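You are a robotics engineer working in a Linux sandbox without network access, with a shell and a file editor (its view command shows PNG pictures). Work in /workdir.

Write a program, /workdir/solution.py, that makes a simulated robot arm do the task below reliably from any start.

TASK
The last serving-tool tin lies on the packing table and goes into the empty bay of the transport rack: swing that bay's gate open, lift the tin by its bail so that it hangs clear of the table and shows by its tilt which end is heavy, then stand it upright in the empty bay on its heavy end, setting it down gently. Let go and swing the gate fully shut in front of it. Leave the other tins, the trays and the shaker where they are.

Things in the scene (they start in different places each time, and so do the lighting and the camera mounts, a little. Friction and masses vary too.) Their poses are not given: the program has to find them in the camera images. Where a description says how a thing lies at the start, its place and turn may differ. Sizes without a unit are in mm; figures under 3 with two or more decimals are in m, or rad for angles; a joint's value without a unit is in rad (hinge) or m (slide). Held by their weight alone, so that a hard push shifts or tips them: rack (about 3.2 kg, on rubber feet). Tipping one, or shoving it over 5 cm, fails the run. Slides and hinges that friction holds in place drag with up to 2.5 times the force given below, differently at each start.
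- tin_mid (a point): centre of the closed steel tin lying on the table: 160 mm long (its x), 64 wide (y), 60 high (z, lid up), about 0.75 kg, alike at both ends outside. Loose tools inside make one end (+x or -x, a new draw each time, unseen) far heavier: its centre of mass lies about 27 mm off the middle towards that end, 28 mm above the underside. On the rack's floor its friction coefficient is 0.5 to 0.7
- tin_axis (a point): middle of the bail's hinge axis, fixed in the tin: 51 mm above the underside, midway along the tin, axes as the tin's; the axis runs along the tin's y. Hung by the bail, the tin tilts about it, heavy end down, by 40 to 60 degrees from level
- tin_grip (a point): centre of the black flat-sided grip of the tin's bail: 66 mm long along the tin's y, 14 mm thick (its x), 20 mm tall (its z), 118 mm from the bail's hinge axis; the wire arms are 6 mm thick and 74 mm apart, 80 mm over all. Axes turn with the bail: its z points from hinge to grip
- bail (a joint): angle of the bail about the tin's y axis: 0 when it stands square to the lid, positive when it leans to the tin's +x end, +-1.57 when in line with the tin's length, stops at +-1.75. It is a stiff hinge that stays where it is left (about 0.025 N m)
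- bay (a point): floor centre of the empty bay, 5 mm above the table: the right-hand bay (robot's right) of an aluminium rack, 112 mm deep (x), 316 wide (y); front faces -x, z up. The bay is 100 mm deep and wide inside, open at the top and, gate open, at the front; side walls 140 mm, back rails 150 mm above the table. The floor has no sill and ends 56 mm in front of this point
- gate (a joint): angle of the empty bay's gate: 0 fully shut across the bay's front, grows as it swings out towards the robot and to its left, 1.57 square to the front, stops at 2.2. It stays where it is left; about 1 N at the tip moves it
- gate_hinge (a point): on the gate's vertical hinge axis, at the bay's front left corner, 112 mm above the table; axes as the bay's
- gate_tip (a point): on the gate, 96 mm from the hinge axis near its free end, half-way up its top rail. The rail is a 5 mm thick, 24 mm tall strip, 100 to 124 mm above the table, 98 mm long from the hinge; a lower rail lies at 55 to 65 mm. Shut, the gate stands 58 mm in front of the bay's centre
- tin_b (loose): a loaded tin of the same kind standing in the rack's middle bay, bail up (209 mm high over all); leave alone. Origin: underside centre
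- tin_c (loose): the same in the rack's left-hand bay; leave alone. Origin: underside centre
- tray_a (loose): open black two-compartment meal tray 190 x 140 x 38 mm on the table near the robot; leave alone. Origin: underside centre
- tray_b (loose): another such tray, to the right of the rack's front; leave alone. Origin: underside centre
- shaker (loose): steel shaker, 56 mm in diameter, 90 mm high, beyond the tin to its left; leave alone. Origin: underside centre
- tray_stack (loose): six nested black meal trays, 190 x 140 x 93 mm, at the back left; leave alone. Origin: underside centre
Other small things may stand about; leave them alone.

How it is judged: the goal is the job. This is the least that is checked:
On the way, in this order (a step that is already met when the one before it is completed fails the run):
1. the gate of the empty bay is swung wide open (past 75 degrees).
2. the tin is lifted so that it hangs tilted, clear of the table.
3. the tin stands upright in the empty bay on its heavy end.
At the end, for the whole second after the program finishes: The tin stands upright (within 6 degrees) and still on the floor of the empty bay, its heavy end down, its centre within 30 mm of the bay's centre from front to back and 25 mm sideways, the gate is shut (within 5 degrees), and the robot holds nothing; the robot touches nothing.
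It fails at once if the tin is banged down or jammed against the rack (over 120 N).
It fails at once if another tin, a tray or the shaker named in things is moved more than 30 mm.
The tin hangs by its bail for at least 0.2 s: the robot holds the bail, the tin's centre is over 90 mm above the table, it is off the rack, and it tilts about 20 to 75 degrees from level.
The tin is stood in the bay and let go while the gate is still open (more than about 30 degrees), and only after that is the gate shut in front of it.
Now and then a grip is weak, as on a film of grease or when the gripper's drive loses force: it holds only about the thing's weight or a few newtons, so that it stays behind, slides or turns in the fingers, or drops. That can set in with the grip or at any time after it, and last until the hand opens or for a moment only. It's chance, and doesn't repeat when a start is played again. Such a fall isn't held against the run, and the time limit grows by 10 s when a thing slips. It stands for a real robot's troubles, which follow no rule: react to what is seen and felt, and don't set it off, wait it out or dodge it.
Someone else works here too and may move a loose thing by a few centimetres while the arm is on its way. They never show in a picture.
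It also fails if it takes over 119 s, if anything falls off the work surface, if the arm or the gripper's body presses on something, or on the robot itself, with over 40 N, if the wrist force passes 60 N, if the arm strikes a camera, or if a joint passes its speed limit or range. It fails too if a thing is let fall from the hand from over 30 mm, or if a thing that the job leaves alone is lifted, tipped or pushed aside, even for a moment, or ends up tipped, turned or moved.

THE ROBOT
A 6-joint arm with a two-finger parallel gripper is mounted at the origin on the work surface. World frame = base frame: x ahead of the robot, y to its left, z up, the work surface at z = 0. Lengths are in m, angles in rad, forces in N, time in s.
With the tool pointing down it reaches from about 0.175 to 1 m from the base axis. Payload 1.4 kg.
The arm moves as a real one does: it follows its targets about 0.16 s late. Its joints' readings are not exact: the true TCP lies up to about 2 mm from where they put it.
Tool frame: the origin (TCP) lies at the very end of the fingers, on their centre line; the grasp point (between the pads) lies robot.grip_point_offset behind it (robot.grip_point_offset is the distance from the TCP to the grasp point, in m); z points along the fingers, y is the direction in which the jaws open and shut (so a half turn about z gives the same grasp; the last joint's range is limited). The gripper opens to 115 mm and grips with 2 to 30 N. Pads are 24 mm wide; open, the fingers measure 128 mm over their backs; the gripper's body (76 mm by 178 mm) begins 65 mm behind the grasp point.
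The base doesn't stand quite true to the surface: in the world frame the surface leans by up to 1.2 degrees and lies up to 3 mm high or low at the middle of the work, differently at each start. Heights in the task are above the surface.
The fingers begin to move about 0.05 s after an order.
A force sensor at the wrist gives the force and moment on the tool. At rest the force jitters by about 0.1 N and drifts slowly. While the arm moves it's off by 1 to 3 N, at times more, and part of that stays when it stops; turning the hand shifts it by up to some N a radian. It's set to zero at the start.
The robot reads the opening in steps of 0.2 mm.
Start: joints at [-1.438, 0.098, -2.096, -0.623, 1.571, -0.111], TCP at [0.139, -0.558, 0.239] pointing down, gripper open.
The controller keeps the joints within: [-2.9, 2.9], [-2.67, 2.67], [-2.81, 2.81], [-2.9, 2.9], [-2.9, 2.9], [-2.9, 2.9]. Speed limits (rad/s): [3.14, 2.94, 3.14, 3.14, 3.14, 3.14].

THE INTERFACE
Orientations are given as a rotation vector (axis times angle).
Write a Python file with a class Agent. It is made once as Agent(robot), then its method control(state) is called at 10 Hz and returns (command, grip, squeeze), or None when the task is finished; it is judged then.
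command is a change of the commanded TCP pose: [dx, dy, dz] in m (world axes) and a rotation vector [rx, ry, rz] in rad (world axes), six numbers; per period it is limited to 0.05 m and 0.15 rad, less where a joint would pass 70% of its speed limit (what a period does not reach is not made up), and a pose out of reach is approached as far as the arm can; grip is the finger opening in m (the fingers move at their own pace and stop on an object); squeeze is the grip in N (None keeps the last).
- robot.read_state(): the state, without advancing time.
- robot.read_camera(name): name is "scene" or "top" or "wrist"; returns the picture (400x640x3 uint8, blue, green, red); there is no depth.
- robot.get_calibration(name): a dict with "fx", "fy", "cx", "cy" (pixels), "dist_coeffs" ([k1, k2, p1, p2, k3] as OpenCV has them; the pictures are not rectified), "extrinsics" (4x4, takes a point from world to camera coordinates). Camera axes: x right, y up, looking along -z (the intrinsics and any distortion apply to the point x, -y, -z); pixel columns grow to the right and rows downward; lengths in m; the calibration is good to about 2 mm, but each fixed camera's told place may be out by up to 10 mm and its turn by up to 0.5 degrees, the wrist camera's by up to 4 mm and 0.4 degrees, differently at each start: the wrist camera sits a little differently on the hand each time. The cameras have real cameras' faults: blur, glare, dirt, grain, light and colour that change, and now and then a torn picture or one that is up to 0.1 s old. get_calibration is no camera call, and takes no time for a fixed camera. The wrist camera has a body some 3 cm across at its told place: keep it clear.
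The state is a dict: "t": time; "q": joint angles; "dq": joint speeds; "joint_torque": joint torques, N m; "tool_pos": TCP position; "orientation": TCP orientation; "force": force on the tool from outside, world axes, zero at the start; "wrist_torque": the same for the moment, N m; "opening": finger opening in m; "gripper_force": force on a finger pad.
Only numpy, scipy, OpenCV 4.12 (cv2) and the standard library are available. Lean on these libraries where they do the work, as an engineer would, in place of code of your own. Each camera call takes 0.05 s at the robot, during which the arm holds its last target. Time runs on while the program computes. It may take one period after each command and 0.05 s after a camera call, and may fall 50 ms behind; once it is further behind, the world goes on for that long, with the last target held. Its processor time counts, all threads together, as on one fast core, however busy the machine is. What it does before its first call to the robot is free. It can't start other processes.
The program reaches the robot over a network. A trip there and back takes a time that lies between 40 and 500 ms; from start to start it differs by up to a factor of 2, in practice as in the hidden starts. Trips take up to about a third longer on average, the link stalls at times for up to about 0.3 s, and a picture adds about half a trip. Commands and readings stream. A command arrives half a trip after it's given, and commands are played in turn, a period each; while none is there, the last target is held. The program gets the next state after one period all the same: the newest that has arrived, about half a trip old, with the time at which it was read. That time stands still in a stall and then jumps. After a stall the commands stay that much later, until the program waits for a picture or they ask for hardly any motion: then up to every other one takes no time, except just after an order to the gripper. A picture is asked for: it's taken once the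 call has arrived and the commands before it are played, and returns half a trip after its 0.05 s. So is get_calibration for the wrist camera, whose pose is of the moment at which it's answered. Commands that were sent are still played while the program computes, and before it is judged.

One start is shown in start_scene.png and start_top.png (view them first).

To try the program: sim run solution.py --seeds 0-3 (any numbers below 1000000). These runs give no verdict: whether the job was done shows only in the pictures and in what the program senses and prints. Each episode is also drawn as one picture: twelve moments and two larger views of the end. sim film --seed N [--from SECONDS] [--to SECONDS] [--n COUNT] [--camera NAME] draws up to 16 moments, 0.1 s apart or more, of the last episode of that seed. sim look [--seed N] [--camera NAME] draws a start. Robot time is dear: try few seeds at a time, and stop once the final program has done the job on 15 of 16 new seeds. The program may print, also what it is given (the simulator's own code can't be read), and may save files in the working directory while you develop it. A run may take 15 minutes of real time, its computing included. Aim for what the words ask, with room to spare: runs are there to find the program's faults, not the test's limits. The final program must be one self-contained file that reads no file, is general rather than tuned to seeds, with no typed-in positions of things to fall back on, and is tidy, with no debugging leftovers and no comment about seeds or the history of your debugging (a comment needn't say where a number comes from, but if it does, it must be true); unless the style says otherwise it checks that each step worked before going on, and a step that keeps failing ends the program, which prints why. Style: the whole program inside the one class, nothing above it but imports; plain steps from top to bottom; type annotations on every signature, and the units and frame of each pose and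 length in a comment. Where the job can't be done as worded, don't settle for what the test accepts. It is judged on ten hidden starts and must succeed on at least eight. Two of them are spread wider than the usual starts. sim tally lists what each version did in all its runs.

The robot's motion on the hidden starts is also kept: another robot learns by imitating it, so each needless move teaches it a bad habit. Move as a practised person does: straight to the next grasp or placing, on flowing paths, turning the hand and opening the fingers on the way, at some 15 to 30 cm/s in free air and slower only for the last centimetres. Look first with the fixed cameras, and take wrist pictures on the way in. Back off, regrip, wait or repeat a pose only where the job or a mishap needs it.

View /workdir/start_scene.png

View /workdir/start_top.png

```bash
cd /workdir; ls -la; sim --help; sim run --help; sim film --help; sim look --help; nproc; python3 -V
```

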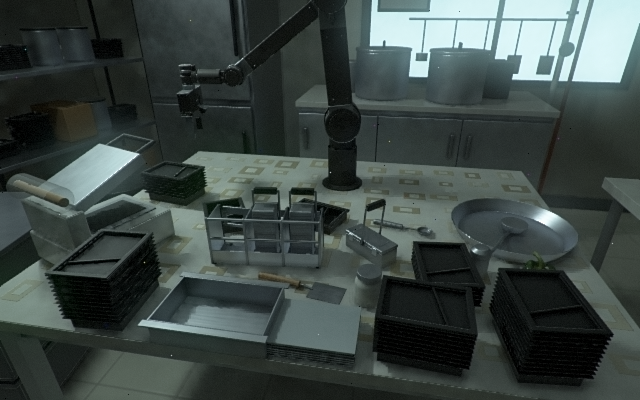

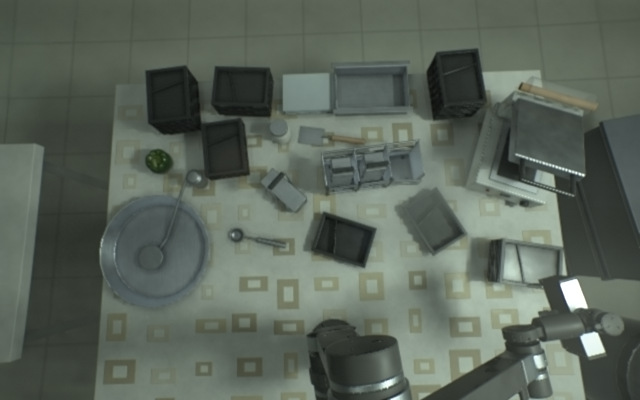

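```text
total 612
drwxr-xr-x  3 agent agent   4096 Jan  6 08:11 .
drwxr-xr-x 23 root  root    4096 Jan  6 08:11 ..
drwxr-xr-x  2 agent agent   4096 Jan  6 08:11 pics
-rw-r--r--  1 agent agent 355093 Jan  1  1970 start_scene.png
-rw-r--r--  1 agent agent 255238 Jan  1  1970 start_top.png
usage: sim [-h] {run,look,film,tally} ...

positional arguments:
  {run,look,film,tally}

options:
  -h, --help            show this help message and exit
usage: sim run [-h] [--seeds SEEDS] [--film] program

positional arguments:
  program

options:
  -h, --help     show this help message and exit
  --seeds SEEDS
  --film
usage: sim film [-h] [--seed SEED] [--from START] [--to STOP] [--n N]
                [--camera CAMERA]

options:
  -h, --help       show this help message and exit
  --seed SEED
  --from START
  --to STOP
  --n N
  --camera CAMERA
usage: sim look [-h] [--seed SEED] [--camera CAMERA]

options:
  -h, --help       show this help message and exit
  --seed SEED
  --camera CAMERA
4
Python 3.13.15
```

```bash
cd /workdir; mkdir -p dev d; cat > dev/cap.py <<'E'
import numpy as np, cv2, pickle, time, os, glob
class Agent:
    def __init__(s, robot):
        s.r=robot
        print([a for a in dir(robot) if not a.startswith('_')], robot.grip_point_offset)
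        st=robot.read_state(); print(st)
        d={'st':st}
        for c in ['scene','top','wrist']:
            d[c]=(robot.read_camera(c),robot.get_calibration(c)); print(c,robot.read_state()['t'],d[c][1])
        pickle.dump(d,open('/workdir/d/cap_%d.pkl'%(time.time()*1000),'wb'))
    def control(s,st):
        return None
E
sim run dev/cap.py --seeds 0-5; ls d pics
```

```text
seed 0: ran (2.47 s)
  peaks (forces smoothed over 0.04 s; joint_speed as a share of its limit): {'wrist_N': 0.03, 'joint_speed': 0.0}
  printed:
    ['IKError', 'get_calibration', 'grip_point_offset', 'read_camera', 'read_state'] 0.0115
    {'t': 0.0, 'q': array([-1.4383984 ,  0.09857428, -2.09716486, -0.62243491,  1.57080229,
           -0.11140287]), 'dq': array([ 0.0015442 , -0.00090499, -0.00311672, -0.0014992 , -0.00245243,
           -0.00050838]), 'joint_torque': array([-6.29786136e-02, -1.72863710e+01,  1.42211079e+01, -2.31807211e+00,
           -9.91709940e-03,  1.21806550e-02]), 'tool_pos': array([ 0.13869381, -0.5572147 ,  0.23730187]), 'orientation': array([-2.47369463,  1.93374843,  0.00280654]), 'force': array([0., 0., 0.]), 'wrist_torque': array([-7.16788182e-05, -1.00854387e-03,  6.10078677e-04]), 'gripper_force': 0.0, 'opening': 0.115056}
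    scene 0.2333 {'fx': 386.7, 'fy': 386.17, 'cx': 327.84, 'cy': 204.24, 'dist_coeffs': array([0., 0., 0., 0., 0.]), 'extrinsics': array([[-0.18883529,  0.9817798 ,  0.02120533,  0.06624299],
           [-0.45269543, -0.10619322,  0.88531907,  0.10977978],
           [ 0.87144023,  0.15757992,  0.46450025, -1.63702618],
           [ 0.        ,  0.        ,  0.        ,  1.        ]])}
    top 0.5667 {'fx': 363.35555555555555, 'fy': 363.35555555555555, 'cx': 319.5, 'cy': 199.5, 'dist_coeffs': array([-0.05,  0.06,  0.  ,  0.  ,  0.  ]), 'extrinsics': array([[-0.01015241, -0.9999016 , -0.00968053,  0.01056649],
           [ 0.98590165, -0.01162631,  0.16692146, -0.50380581],
           [-0.16701759, -0.0078494 ,  0.98592267, -1.20408165],
           [ 0.        ,  0.        ,  0.        ,  1.        ]])}
    wrist 1.075 {'fx': 361.1888888888889, 'fy': 362.1333333333334, 'cx': 319.5, 'cy': 199.5, 'dist_coeffs': array([-0.04536,  0.055  ,  0.     ,  0.     ,  0.     ]), 'extrinsics': array([[-9.70285559e-01, -2.41962665e-01,  5.97715557e-05,
             1.68640608e-02],
           [ 2.30610906e-01, -9.24839010e-01, -3.02475481e-01,
            -5.07023212e-01],
           [ 7.32430524e-02, -2.93473807e-01,  9.53157164e-01,
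            -5.67955697e-01],
           [ 0.00000000e+00,  0.00000000e+00,  0.00000000e+00,
             1.00000000e+00]])}
seed 1: ran (2.54 s)
  peaks (forces smoothed over 0.04 s; joint_speed as a share of its limit): {'wrist_N': 0.03, 'joint_speed': 0.0}
  printed:
    ['IKError', 'get_calibration', 'grip_point_offset', 'read_camera', 'read_state'] 0.0115
    {'t': 0.0, 'q': array([-1.43840902,  0.09858756, -2.09572376, -0.62241864,  1.57079589,
           -0.1113995 ]), 'dq': array([-0.00063335,  0.00068828, -0.00278121, -0.00052104,  0.00346635,
            0.00279912]), 'joint_torque': array([  0.32350994, -17.61060225,  15.27034027,  -2.30843253,
             0.03671885,   0.02873596]), 'tool_pos': array([ 0.13877574, -0.55788615,  0.23805278]), 'orientation': array([-2.47446355e+00,  1.93437741e+00,  1.23063369e-03]), 'force': array([0., 0., 0.]), 'wrist_torque': array([0.0116896 , 0.00779262, 0.00440477]), 'gripper_force': 0.0, 'opening': 0.115056}
    scene 0.2417 {'fx': 386.7, 'fy': 386.17, 'cx': 327.84, 'cy': 204.24, 'dist_coeffs': array([0., 0., 0., 0., 0.]), 'extrinsics': array([[-0.16326025,  0.98652966,  0.01026256,  0.05176981],
           [-0.42243861, -0.07930188,  0.90291574,  0.10890588],
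           [ 0.891567  ,  0.14307494,  0.42969507, -1.62531227],
           [ 0.        ,  0.        ,  0.        ,  1.        ]])}
    top 0.6 {'fx': 363.35555555555555, 'fy': 363.35555555555555, 'cx': 319.5, 'cy': 199.5, 'dist_coeffs': array([-0.05,  0.06,  0.  ,  0.  ,  0.  ]), 'extrinsics': array([[-2.01650930e-02, -9.99787115e-01, -4.36972268e-03,
             3.41345692e-02],
           [ 9.87128742e-01, -2.06029450e-02,  1.58594975e-01,
            -4.93696588e-01],
           [-1.58651242e-01, -1.11539643e-03,  9.87334057e-01,
            -1.22754578e+00],
           [ 0.00000000e+00,  0.00000000e+00,  0.00000000e+00,
             1.00000000e+00]])}
    wrist 1.1417 {'fx': 361.1888888888889, 'fy': 362.1333333333334, 'cx': 319.5, 'cy': 199.5, 'dist_coeffs': array([-0.04536,  0.055  ,  0.     ,  0.     ,  0.     ]), 'extrinsics': array([[-9.70288366e-01, -2.41951309e-01,  2.26596333e-04,
             1.67420037e-02],
           [ 2.30655520e-01, -9.25271287e-01, -3.01116383e-01,
            -5.08014000e-01],
           [ 7.30651663e-02, -2.92117458e-01,  9.53587370e-01,
            -5.68207420e-01],
           [ 0.00000000e+00,  0.00000000e+00,  0.00000000e+00,
             1.00000000e+00]])}
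seed 2: ran (2.6 s)
  peaks (forces smoothed over 0.04 s; joint_speed as a share of its limit): {'wrist_N': 0.02, 'joint_speed': 0.0}
  printed:
    ['IKError', 'get_calibration', 'grip_point_offset', 'read_camera', 'read_state'] 0.0115
    {'t': 0.0, 'q': array([-1.43839258,  0.09791797, -2.09716883, -0.62243291,  1.57080284,
           -0.11139829]), 'dq': array([-0.00092689, -0.00138929,  0.00226498, -0.00048406,  0.00181801,
           -0.00194237]), 'joint_torque': array([-1.51685350e-01, -2.07058767e+01,  1.42463172e+01, -2.32135181e+00,
           -9.99882592e-03, -2.21954770e-02]), 'tool_pos': array([ 0.13870029, -0.5572373 ,  0.23767397]), 'orientation': array([-2.47405444e+00,  1.93402724e+00,  2.07675412e-03]), 'force': array([0., 0., 0.]), 'wrist_torque': array([-0.00017945,  0.00169824,  0.00128063]), 'gripper_force': 0.0, 'opening': 0.115056}
    scene 0.2667 {'fx': 386.7, 'fy': 386.17, 'cx': 327.84, 'cy': 204.24, 'dist_coeffs': array([0., 0., 0., 0., 0.]), 'extrinsics': array([[-0.19485718,  0.98081299, -0.00604569,  0.08719247],
           [-0.45376538, -0.08468115,  0.88708854,  0.12912439],
           [ 0.86955602,  0.1755989 ,  0.46155971, -1.64236039],
           [ 0.        ,  0.        ,  0.        ,  1.        ]])}
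    top 0.625 {'fx': 363.35555555555555, 'fy': 363.35555555555555, 'cx': 319.5, 'cy': 199.5, 'dist_coeffs': array([-0.05,  0.06,  0.  ,  0.  ,  0.  ]), 'extrinsics': array([[ 0.01127449, -0.99986118,  0.01226783, -0.00137741],
           [ 0.984346  ,  0.01325588,  0.17574765, -0.50598182],
           [-0.17588587,  0.01009432,  0.98435881, -1.22774545],
           [ 0.        ,  0.        ,  0.        ,  1.        ]])}
    wrist 1.1917 {'fx': 361.1888888888889, 'fy': 362.1333333333334, 'cx': 319.5, 'cy': 199.5, 'dist_coeffs': array([-0.04536,  0.055  ,  0.     ,  0.     ,  0.     ]), 'extrinsics': array([[-9.70284852e-01, -2.41965469e-01,  1.31005239e-04,
             1.68314573e-02],
           [ 2.30640135e-01, -9.25033539e-01, -3.01857715e-01,
            -5.07199867e-01],
           [ 7.31603278e-02, -2.92857753e-01,  9.53352979e-01,
            -5.68005414e-01],
           [ 0.00000000e+00,  0.00000000e+00,  0.00000000e+00,
             1.00000000e+00]])}
seed 3: ran (2.76 s)
  peaks (forces smoothed over 0.04 s; joint_speed as a share of its limit): {'wrist_N': 0.02, 'joint_speed': 0.0}
  printed:
    ['IKError', 'get_calibration', 'grip_point_offset', 'read_camera', 'read_state'] 0.0115
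    {'t': 0.0, 'q': array([-1.43838755,  0.09791708, -2.09716124, -0.62242175,  1.5708119 ,
           -0.1114    ]), 'dq': array([-0.0015992 ,  0.00163949,  0.00061743,  0.0004492 , -0.00105568,
           -0.00219234]), 'joint_torque': array([-3.72882919e-01, -2.10255888e+01,  1.41445835e+01, -2.27816212e+00,
           -6.54907079e-03, -4.63215225e-03]), 'tool_pos': array([ 0.13870516, -0.55723758,  0.23767661]), 'orientation': array([-2.47405437e+00,  1.93401379e+00,  2.06983216e-03]), 'force': array([0., 0., 0.]), 'wrist_torque': array([-0.00920257,  0.00144138,  0.00701535]), 'gripper_force': 0.0, 'opening': 0.115056}
    scene 0.275 {'fx': 386.7, 'fy': 386.17, 'cx': 327.84, 'cy': 204.24, 'dist_coeffs': array([0., 0., 0., 0., 0.]), 'extrinsics': array([[-0.18768338,  0.98220859, -0.00642118,  0.08523946],
           [-0.47103408, -0.08426617,  0.87808092,  0.14164385],
           [ 0.86191754,  0.16782579,  0.47846908, -1.63759618],
           [ 0.        ,  0.        ,  0.        ,  1.        ]])}
    top 0.6917 {'fx': 363.35555555555555, 'fy': 363.35555555555555, 'cx': 319.5, 'cy': 199.5, 'dist_coeffs': array([-0.05,  0.06,  0.  ,  0.  ,  0.  ]), 'extrinsics': array([[ 0.02348457, -0.99967746, -0.009667  ,  0.01855807],
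           [ 0.9865782 ,  0.02161171,  0.16185299, -0.4800609 ],
           [-0.16159187, -0.0133383 ,  0.98676753, -1.22866123],
           [ 0.        ,  0.        ,  0.        ,  1.        ]])}
    wrist 1.3417 {'fx': 361.1888888888889, 'fy': 362.1333333333334, 'cx': 319.5, 'cy': 199.5, 'dist_coeffs': array([-0.04536,  0.055  ,  0.     ,  0.     ,  0.     ]), 'extrinsics': array([[-9.70283296e-01, -2.41971712e-01,  1.25366565e-04,
             1.68428870e-02],
           [ 2.30647663e-01, -9.25031341e-01, -3.01858698e-01,
            -5.07194534e-01],
           [ 7.31572342e-02, -2.92859537e-01,  9.53352668e-01,
            -5.68012122e-01],
           [ 0.00000000e+00,  0.00000000e+00,  0.00000000e+00,
             1.00000000e+00]])}
seed 4: ran (2.45 s)
  peaks (forces smoothed over 0.04 s; joint_speed as a share of its limit): {'wrist_N': 0.03, 'joint_speed': 0.0}
  printed:
    ['IKError', 'get_calibration', 'grip_point_offset', 'read_camera', 'read_state'] 0.0115
    {'t': 0.0, 'q': array([-1.43840711,  0.09858847, -2.09715447, -0.62242215,  1.57079767,
           -0.11140024]), 'dq': array([-0.00023365,  0.00086942, -0.00094265, -0.0010243 , -0.00144159,
            0.00089059]), 'joint_torque': array([ 2.53398907e-01, -1.77258109e+01,  1.40930711e+01, -2.29627085e+00,
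           -2.50402922e-02, -1.66698881e-02]), 'tool_pos': array([ 0.1386882 , -0.55721765,  0.23729712]), 'orientation': array([-2.47367711,  1.93375734,  0.00283017]), 'force': array([0., 0., 0.]), 'wrist_torque': array([ 0.00163247, -0.00305325,  0.01428772]), 'gripper_force': 0.0, 'opening': 0.115056}
    scene 0.2417 {'fx': 386.7, 'fy': 386.17, 'cx': 327.84, 'cy': 204.24, 'dist_coeffs': array([0., 0., 0., 0., 0.]), 'extrinsics': array([[-0.18016672,  0.98357271, -0.0111654 ,  0.05029059],
           [-0.42115651, -0.06687769,  0.90451897,  0.07804994],
           [ 0.88891346,  0.1676666 ,  0.42628719, -1.65249237],
           [ 0.        ,  0.        ,  0.        ,  1.        ]])}
    top 0.5583 {'fx': 363.35555555555555, 'fy': 363.35555555555555, 'cx': 319.5, 'cy': 199.5, 'dist_coeffs': array([-0.05,  0.06,  0.  ,  0.  ,  0.  ]), 'extrinsics': array([[ 0.01027897, -0.99986748, -0.01262367,  0.02613724],
           [ 0.98592195,  0.008027  ,  0.16701341, -0.50223586],
           [-0.16688994, -0.01416268,  0.98587381, -1.22504882],
           [ 0.        ,  0.        ,  0.        ,  1.        ]])}
    wrist 1.0667 {'fx': 361.1888888888889, 'fy': 362.1333333333334, 'cx': 319.5, 'cy': 199.5, 'dist_coeffs': array([-0.04536,  0.055  ,  0.     ,  0.     ,  0.     ]), 'extrinsics': array([[-9.70287872e-01, -2.41953387e-01,  6.29004113e-05,
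             1.68590823e-02],
           [ 2.30600115e-01, -9.24837317e-01, -3.02488881e-01,
            -5.07019573e-01],
           [ 7.32463821e-02, -2.93486788e-01,  9.53152912e-01,
            -5.67954969e-01],
           [ 0.00000000e+00,  0.00000000e+00,  0.00000000e+00,
             1.00000000e+00]])}
seed 5: ran (2.6 s)
  peaks (forces smoothed over 0.04 s; joint_speed as a share of its limit): {'wrist_N': 0.02, 'joint_speed': 0.0}
  printed:
    ['IKError', 'get_calibration', 'grip_point_offset', 'read_camera', 'read_state'] 0.0115
    {'t': 0.0, 'q': array([-1.43839473,  0.09791703, -2.09717267, -0.62242129,  1.57080358,
           -0.11140194]), 'dq': array([ 0.00076714,  0.00344893, -0.00129222, -0.0035333 ,  0.00076215,
           -0.0003362 ]), 'joint_torque': array([-1.15747602e-01, -2.06830946e+01,  1.42423396e+01, -2.29684264e+00,
           -4.31989736e-02,  1.42260519e-02]), 'tool_pos': array([ 0.13869868, -0.55723337,  0.23767052]), 'orientation': array([-2.47404746e+00,  1.93401880e+00,  2.09224416e-03]), 'force': array([0., 0., 0.]), 'wrist_torque': array([-0.01375037, -0.00483616, -0.0011731 ]), 'gripper_force': 0.0, 'opening': 0.115056}
    scene 0.2583 {'fx': 386.7, 'fy': 386.17, 'cx': 327.84, 'cy': 204.24, 'dist_coeffs': array([0., 0., 0., 0., 0.]), 'extrinsics': array([[-0.19909733,  0.97938374,  0.03417236,  0.08948254],
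           [-0.43692448, -0.11992649,  0.89146768,  0.10207202],
           [ 0.87718712,  0.16255809,  0.45179378, -1.63558286],
           [ 0.        ,  0.        ,  0.        ,  1.        ]])}
    top 0.6083 {'fx': 363.35555555555555, 'fy': 363.35555555555555, 'cx': 319.5, 'cy': 199.5, 'dist_coeffs': array([-0.05,  0.06,  0.  ,  0.  ,  0.  ]), 'extrinsics': array([[-1.86854722e-02, -9.99824840e-01, -1.06931930e-03,
             1.58926480e-02],
           [ 9.86450771e-01, -1.86098557e-02,  1.62998620e-01,
            -4.90135563e-01],
           [-1.62989969e-01,  1.99087533e-03,  9.86625717e-01,
            -1.21202999e+00],
           [ 0.00000000e+00,  0.00000000e+00,  0.00000000e+00,
             1.00000000e+00]])}
    wrist 1.1917 {'fx': 361.1888888888889, 'fy': 362.1333333333334, 'cx': 319.5, 'cy': 199.5, 'dist_coeffs': array([-0.04536,  0.055  ,  0.     ,  0.     ,  0.     ]), 'extrinsics': array([[-9.70285103e-01, -2.41964464e-01,  1.30329422e-04,
             1.68343944e-02],
           [ 2.30638091e-01, -9.25028589e-01, -3.01874445e-01,
            -5.07189529e-01],
           [ 7.31634468e-02, -2.92874218e-01,  9.53347682e-01,
            -5.68010815e-01],
           [ 0.00000000e+00,  0.00000000e+00,  0.00000000e+00,
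             1.00000000e+00]])}
6 run
d:
cap_1799223186536.pkl
cap_1799223186583.pkl
cap_1799223186587.pkl
cap_1799223186592.pkl
cap_1799223191020.pkl
cap_1799223191082.pkl

pics:
```

```bash
cd /workdir; cat > dev/v.py <<'E'
import pickle,glob,cv2,numpy as np
fs=sorted(glob.glob('d/cap_*.pkl'))
T=[];S=[]
for f in fs:
    d=pickle.load(open(f,'rb'))
    T.append(cv2.resize(d['top'][0][110:270,220:480],None,fx=3,fy=3,interpolation=cv2.INTER_CUBIC))
    S.append(cv2.resize(d['scene'][0][150:310,170:430],None,fx=3,fy=3,interpolation=cv2.INTER_CUBIC))
for n,L in (('t',T),('s',S)):
    cv2.imwrite(f'pics/{n}.png',np.vstack([np.hstack(L[i:i+2]) for i in (0,2,4)]))
cv2.imwrite('pics/w.png',d['wrist'][0])
E
python3 dev/v.py; sim look --seed 0 --camera scene
```

View /workdir/pics/t.png

View /workdir/pics/s.png

View /workdir/pics/w.png

```text
picture: /workdir/pics/look_1.png
```

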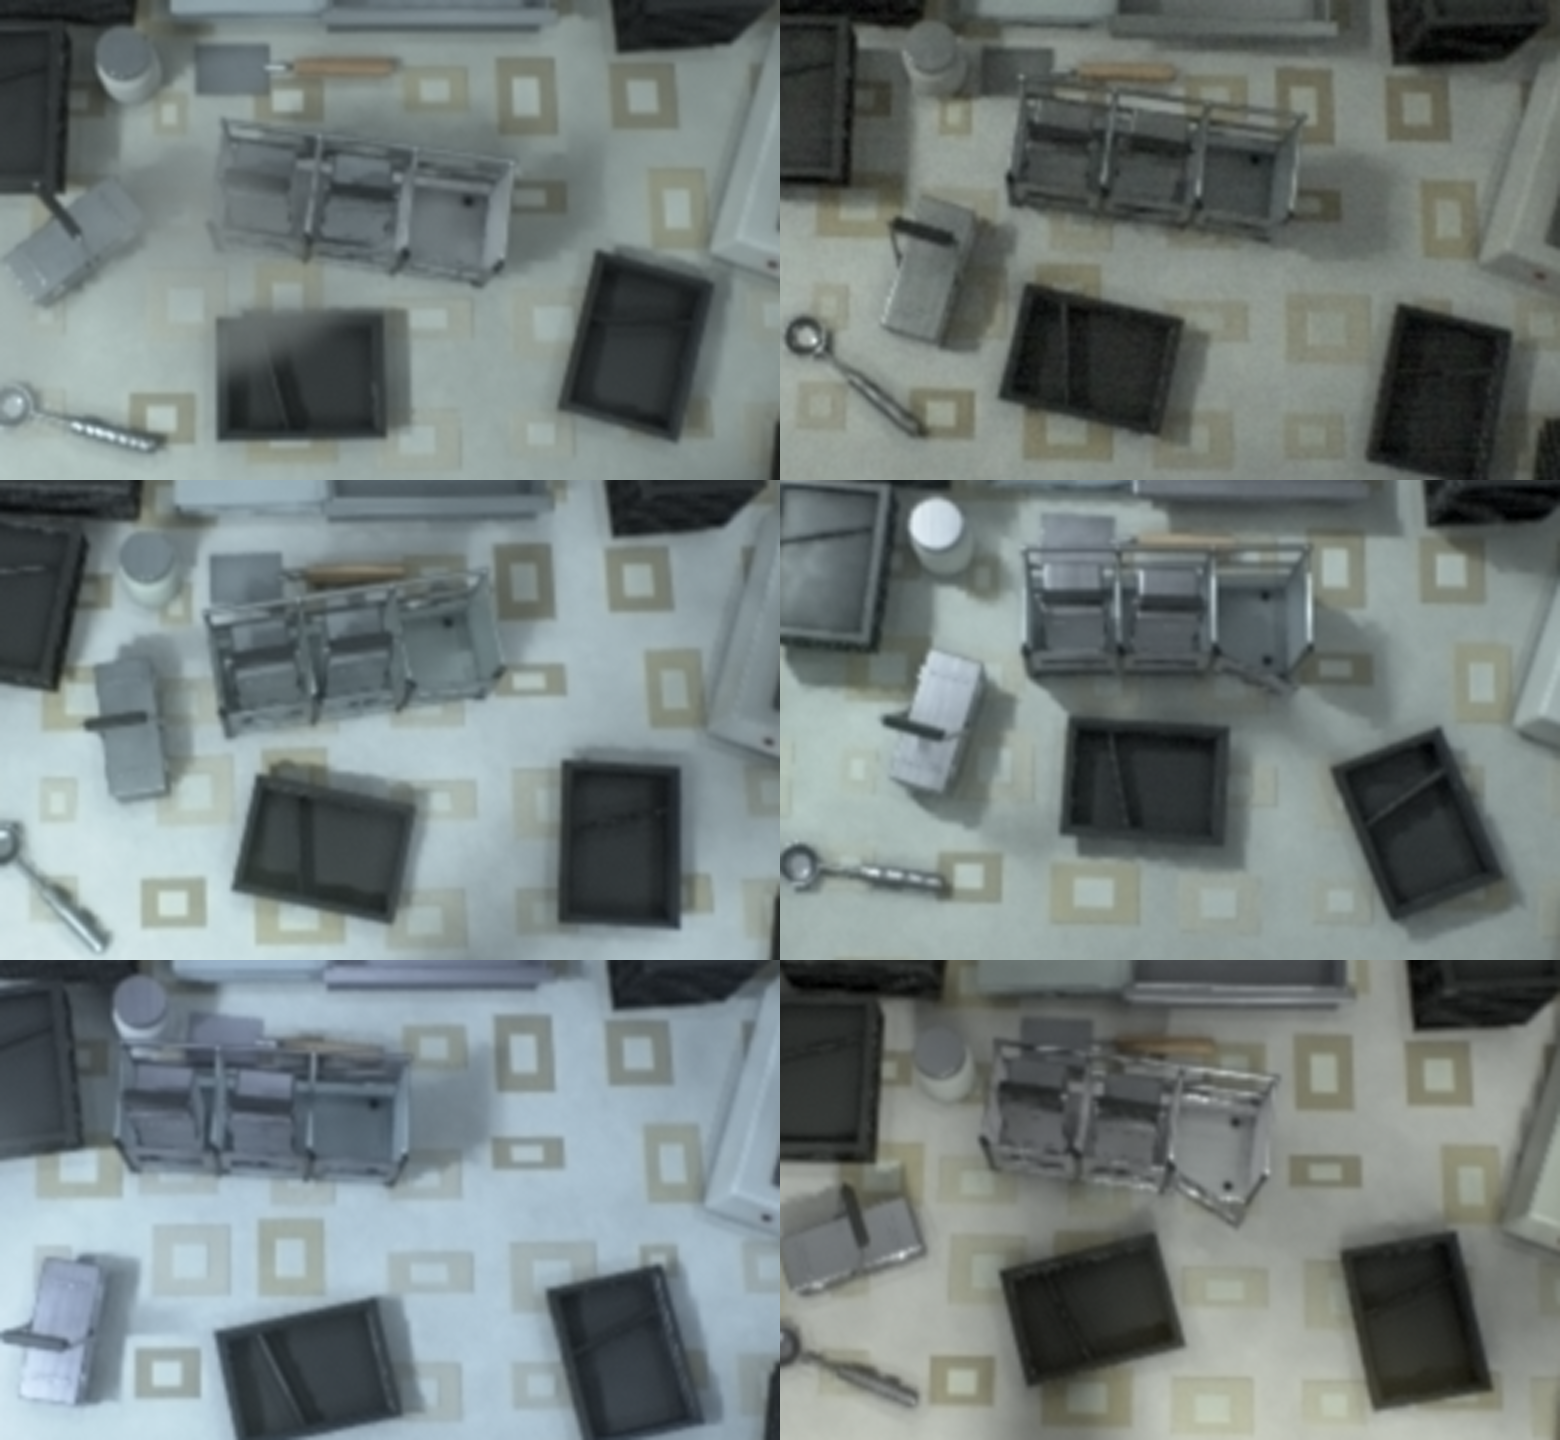

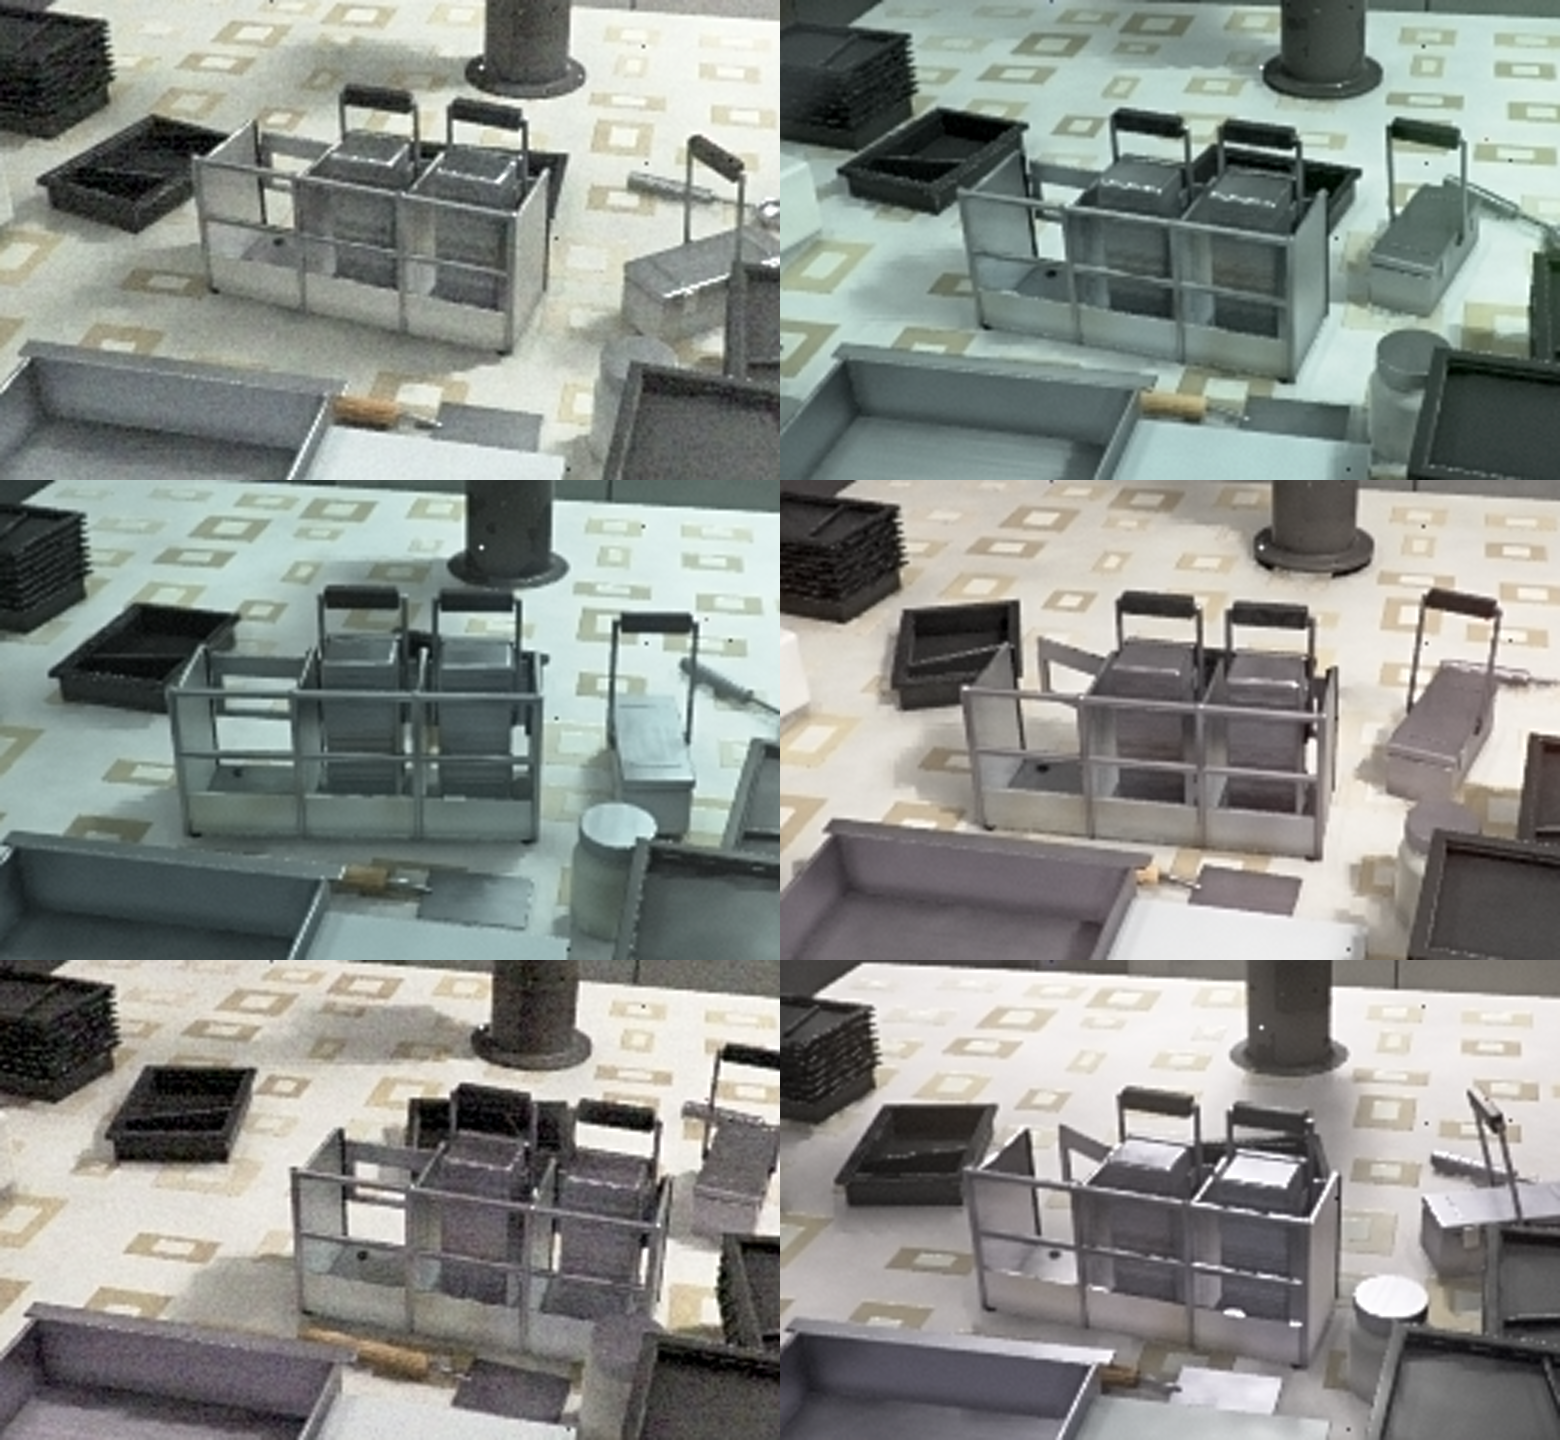

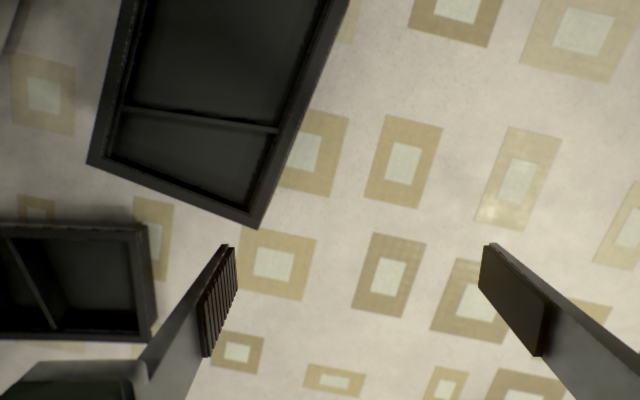

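```bash
cd /workdir; cat > dev/g.py <<'E'
import pickle,glob,cv2,numpy as np
from scipy.spatial.transform import Rotation as R
np.set_printoptions(precision=4,suppress=True)
fs=sorted(glob.glob('d/cap_*.pkl'))
def back(c,u,v,z):
    K=np.array([[c['fx'],0,c['cx']],[0,c['fy'],c['cy']],[0,0,1]])
    x,y=cv2.undistortPoints(np.array([[[u,v]]],float),K,c['dist_coeffs'])[0,0]
    T=np.linalg.inv(c['extrinsics']);d=T[:3,:3]@[x,-y,-1];return T[:3,3]+d*(z-T[2,3])/d[2]
px=[((455,215),(75,245)),((465,175),(150,272)),((450,160),(130,245)),((485,160),(158,240)),((355,160),(62,372)),((445,185),(72,285))]
for f,(b,t) in zip(fs,px):
    d=pickle.load(open(f,'rb'));st=d['st']
    T=np.eye(4);T[:3,:3]=R.from_rotvec(st['orientation']).as_matrix();T[:3,3]=st['tool_pos']
    X=np.linalg.inv(T)@np.linalg.inv(d['wrist'][1]['extrinsics'])
    print(X[:3,3],R.from_matrix(X[:3,:3]).as_rotvec(),[back(d['top'][1],220+p[0]/3,110+p[1]/3,z) for p,z in((b,0.0),(t,.06))],st['tool_pos'])
print(X,np.linalg.inv(d['top'][1]['extrinsics'])[:3,3],np.linalg.inv(d['scene'][1]['extrinsics'])[:3,3])
E
python3 dev/g.py
```

View /workdir/pics/look_1.png

```text
[ 0.0805 -0.0172 -0.1509] [2.0576 2.0565 0.3155] [array([ 0.5736, -0.1819,  0.    ]), array([0.531 , 0.2585, 0.06  ])] [ 0.1387 -0.5572  0.2373]
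[ 0.0805 -0.0172 -0.1509] [2.0576 2.0565 0.3155] [array([ 0.6338, -0.1994,  0.    ]), array([0.4969, 0.176 , 0.06  ])] [ 0.1387 -0.5572  0.2377]
[ 0.0805 -0.0172 -0.1509] [2.0576 2.0565 0.3155] [array([ 0.6308, -0.1634,  0.    ]), array([0.5224, 0.2171, 0.06  ])] [ 0.1388 -0.5579  0.2381]
[ 0.0805 -0.0172 -0.1509] [2.0576 2.0565 0.3155] [array([ 0.625 , -0.1943,  0.    ]), array([0.5058, 0.1917, 0.06  ])] [ 0.1387 -0.5572  0.2377]
[ 0.0805 -0.0172 -0.1509] [2.0576 2.0565 0.3155] [array([ 0.6284, -0.064 ,  0.    ]), array([0.375 , 0.2728, 0.06  ])] [ 0.1387 -0.5572  0.2377]
[ 0.0805 -0.0172 -0.1509] [2.0576 2.0565 0.3155] [array([ 0.6137, -0.1459,  0.    ]), array([0.4777, 0.2905, 0.06  ])] [ 0.1387 -0.5572  0.2373]
[[ 0.0006  0.9539  0.3001  0.0805]
 [ 1.     -0.0005 -0.0005 -0.0172]
 [-0.0003  0.3001 -0.9539 -0.1509]
 [ 0.      0.      0.      1.    ]] [0.2904 0.0128 1.292 ] [1.5109 0.2328 0.6344]
```

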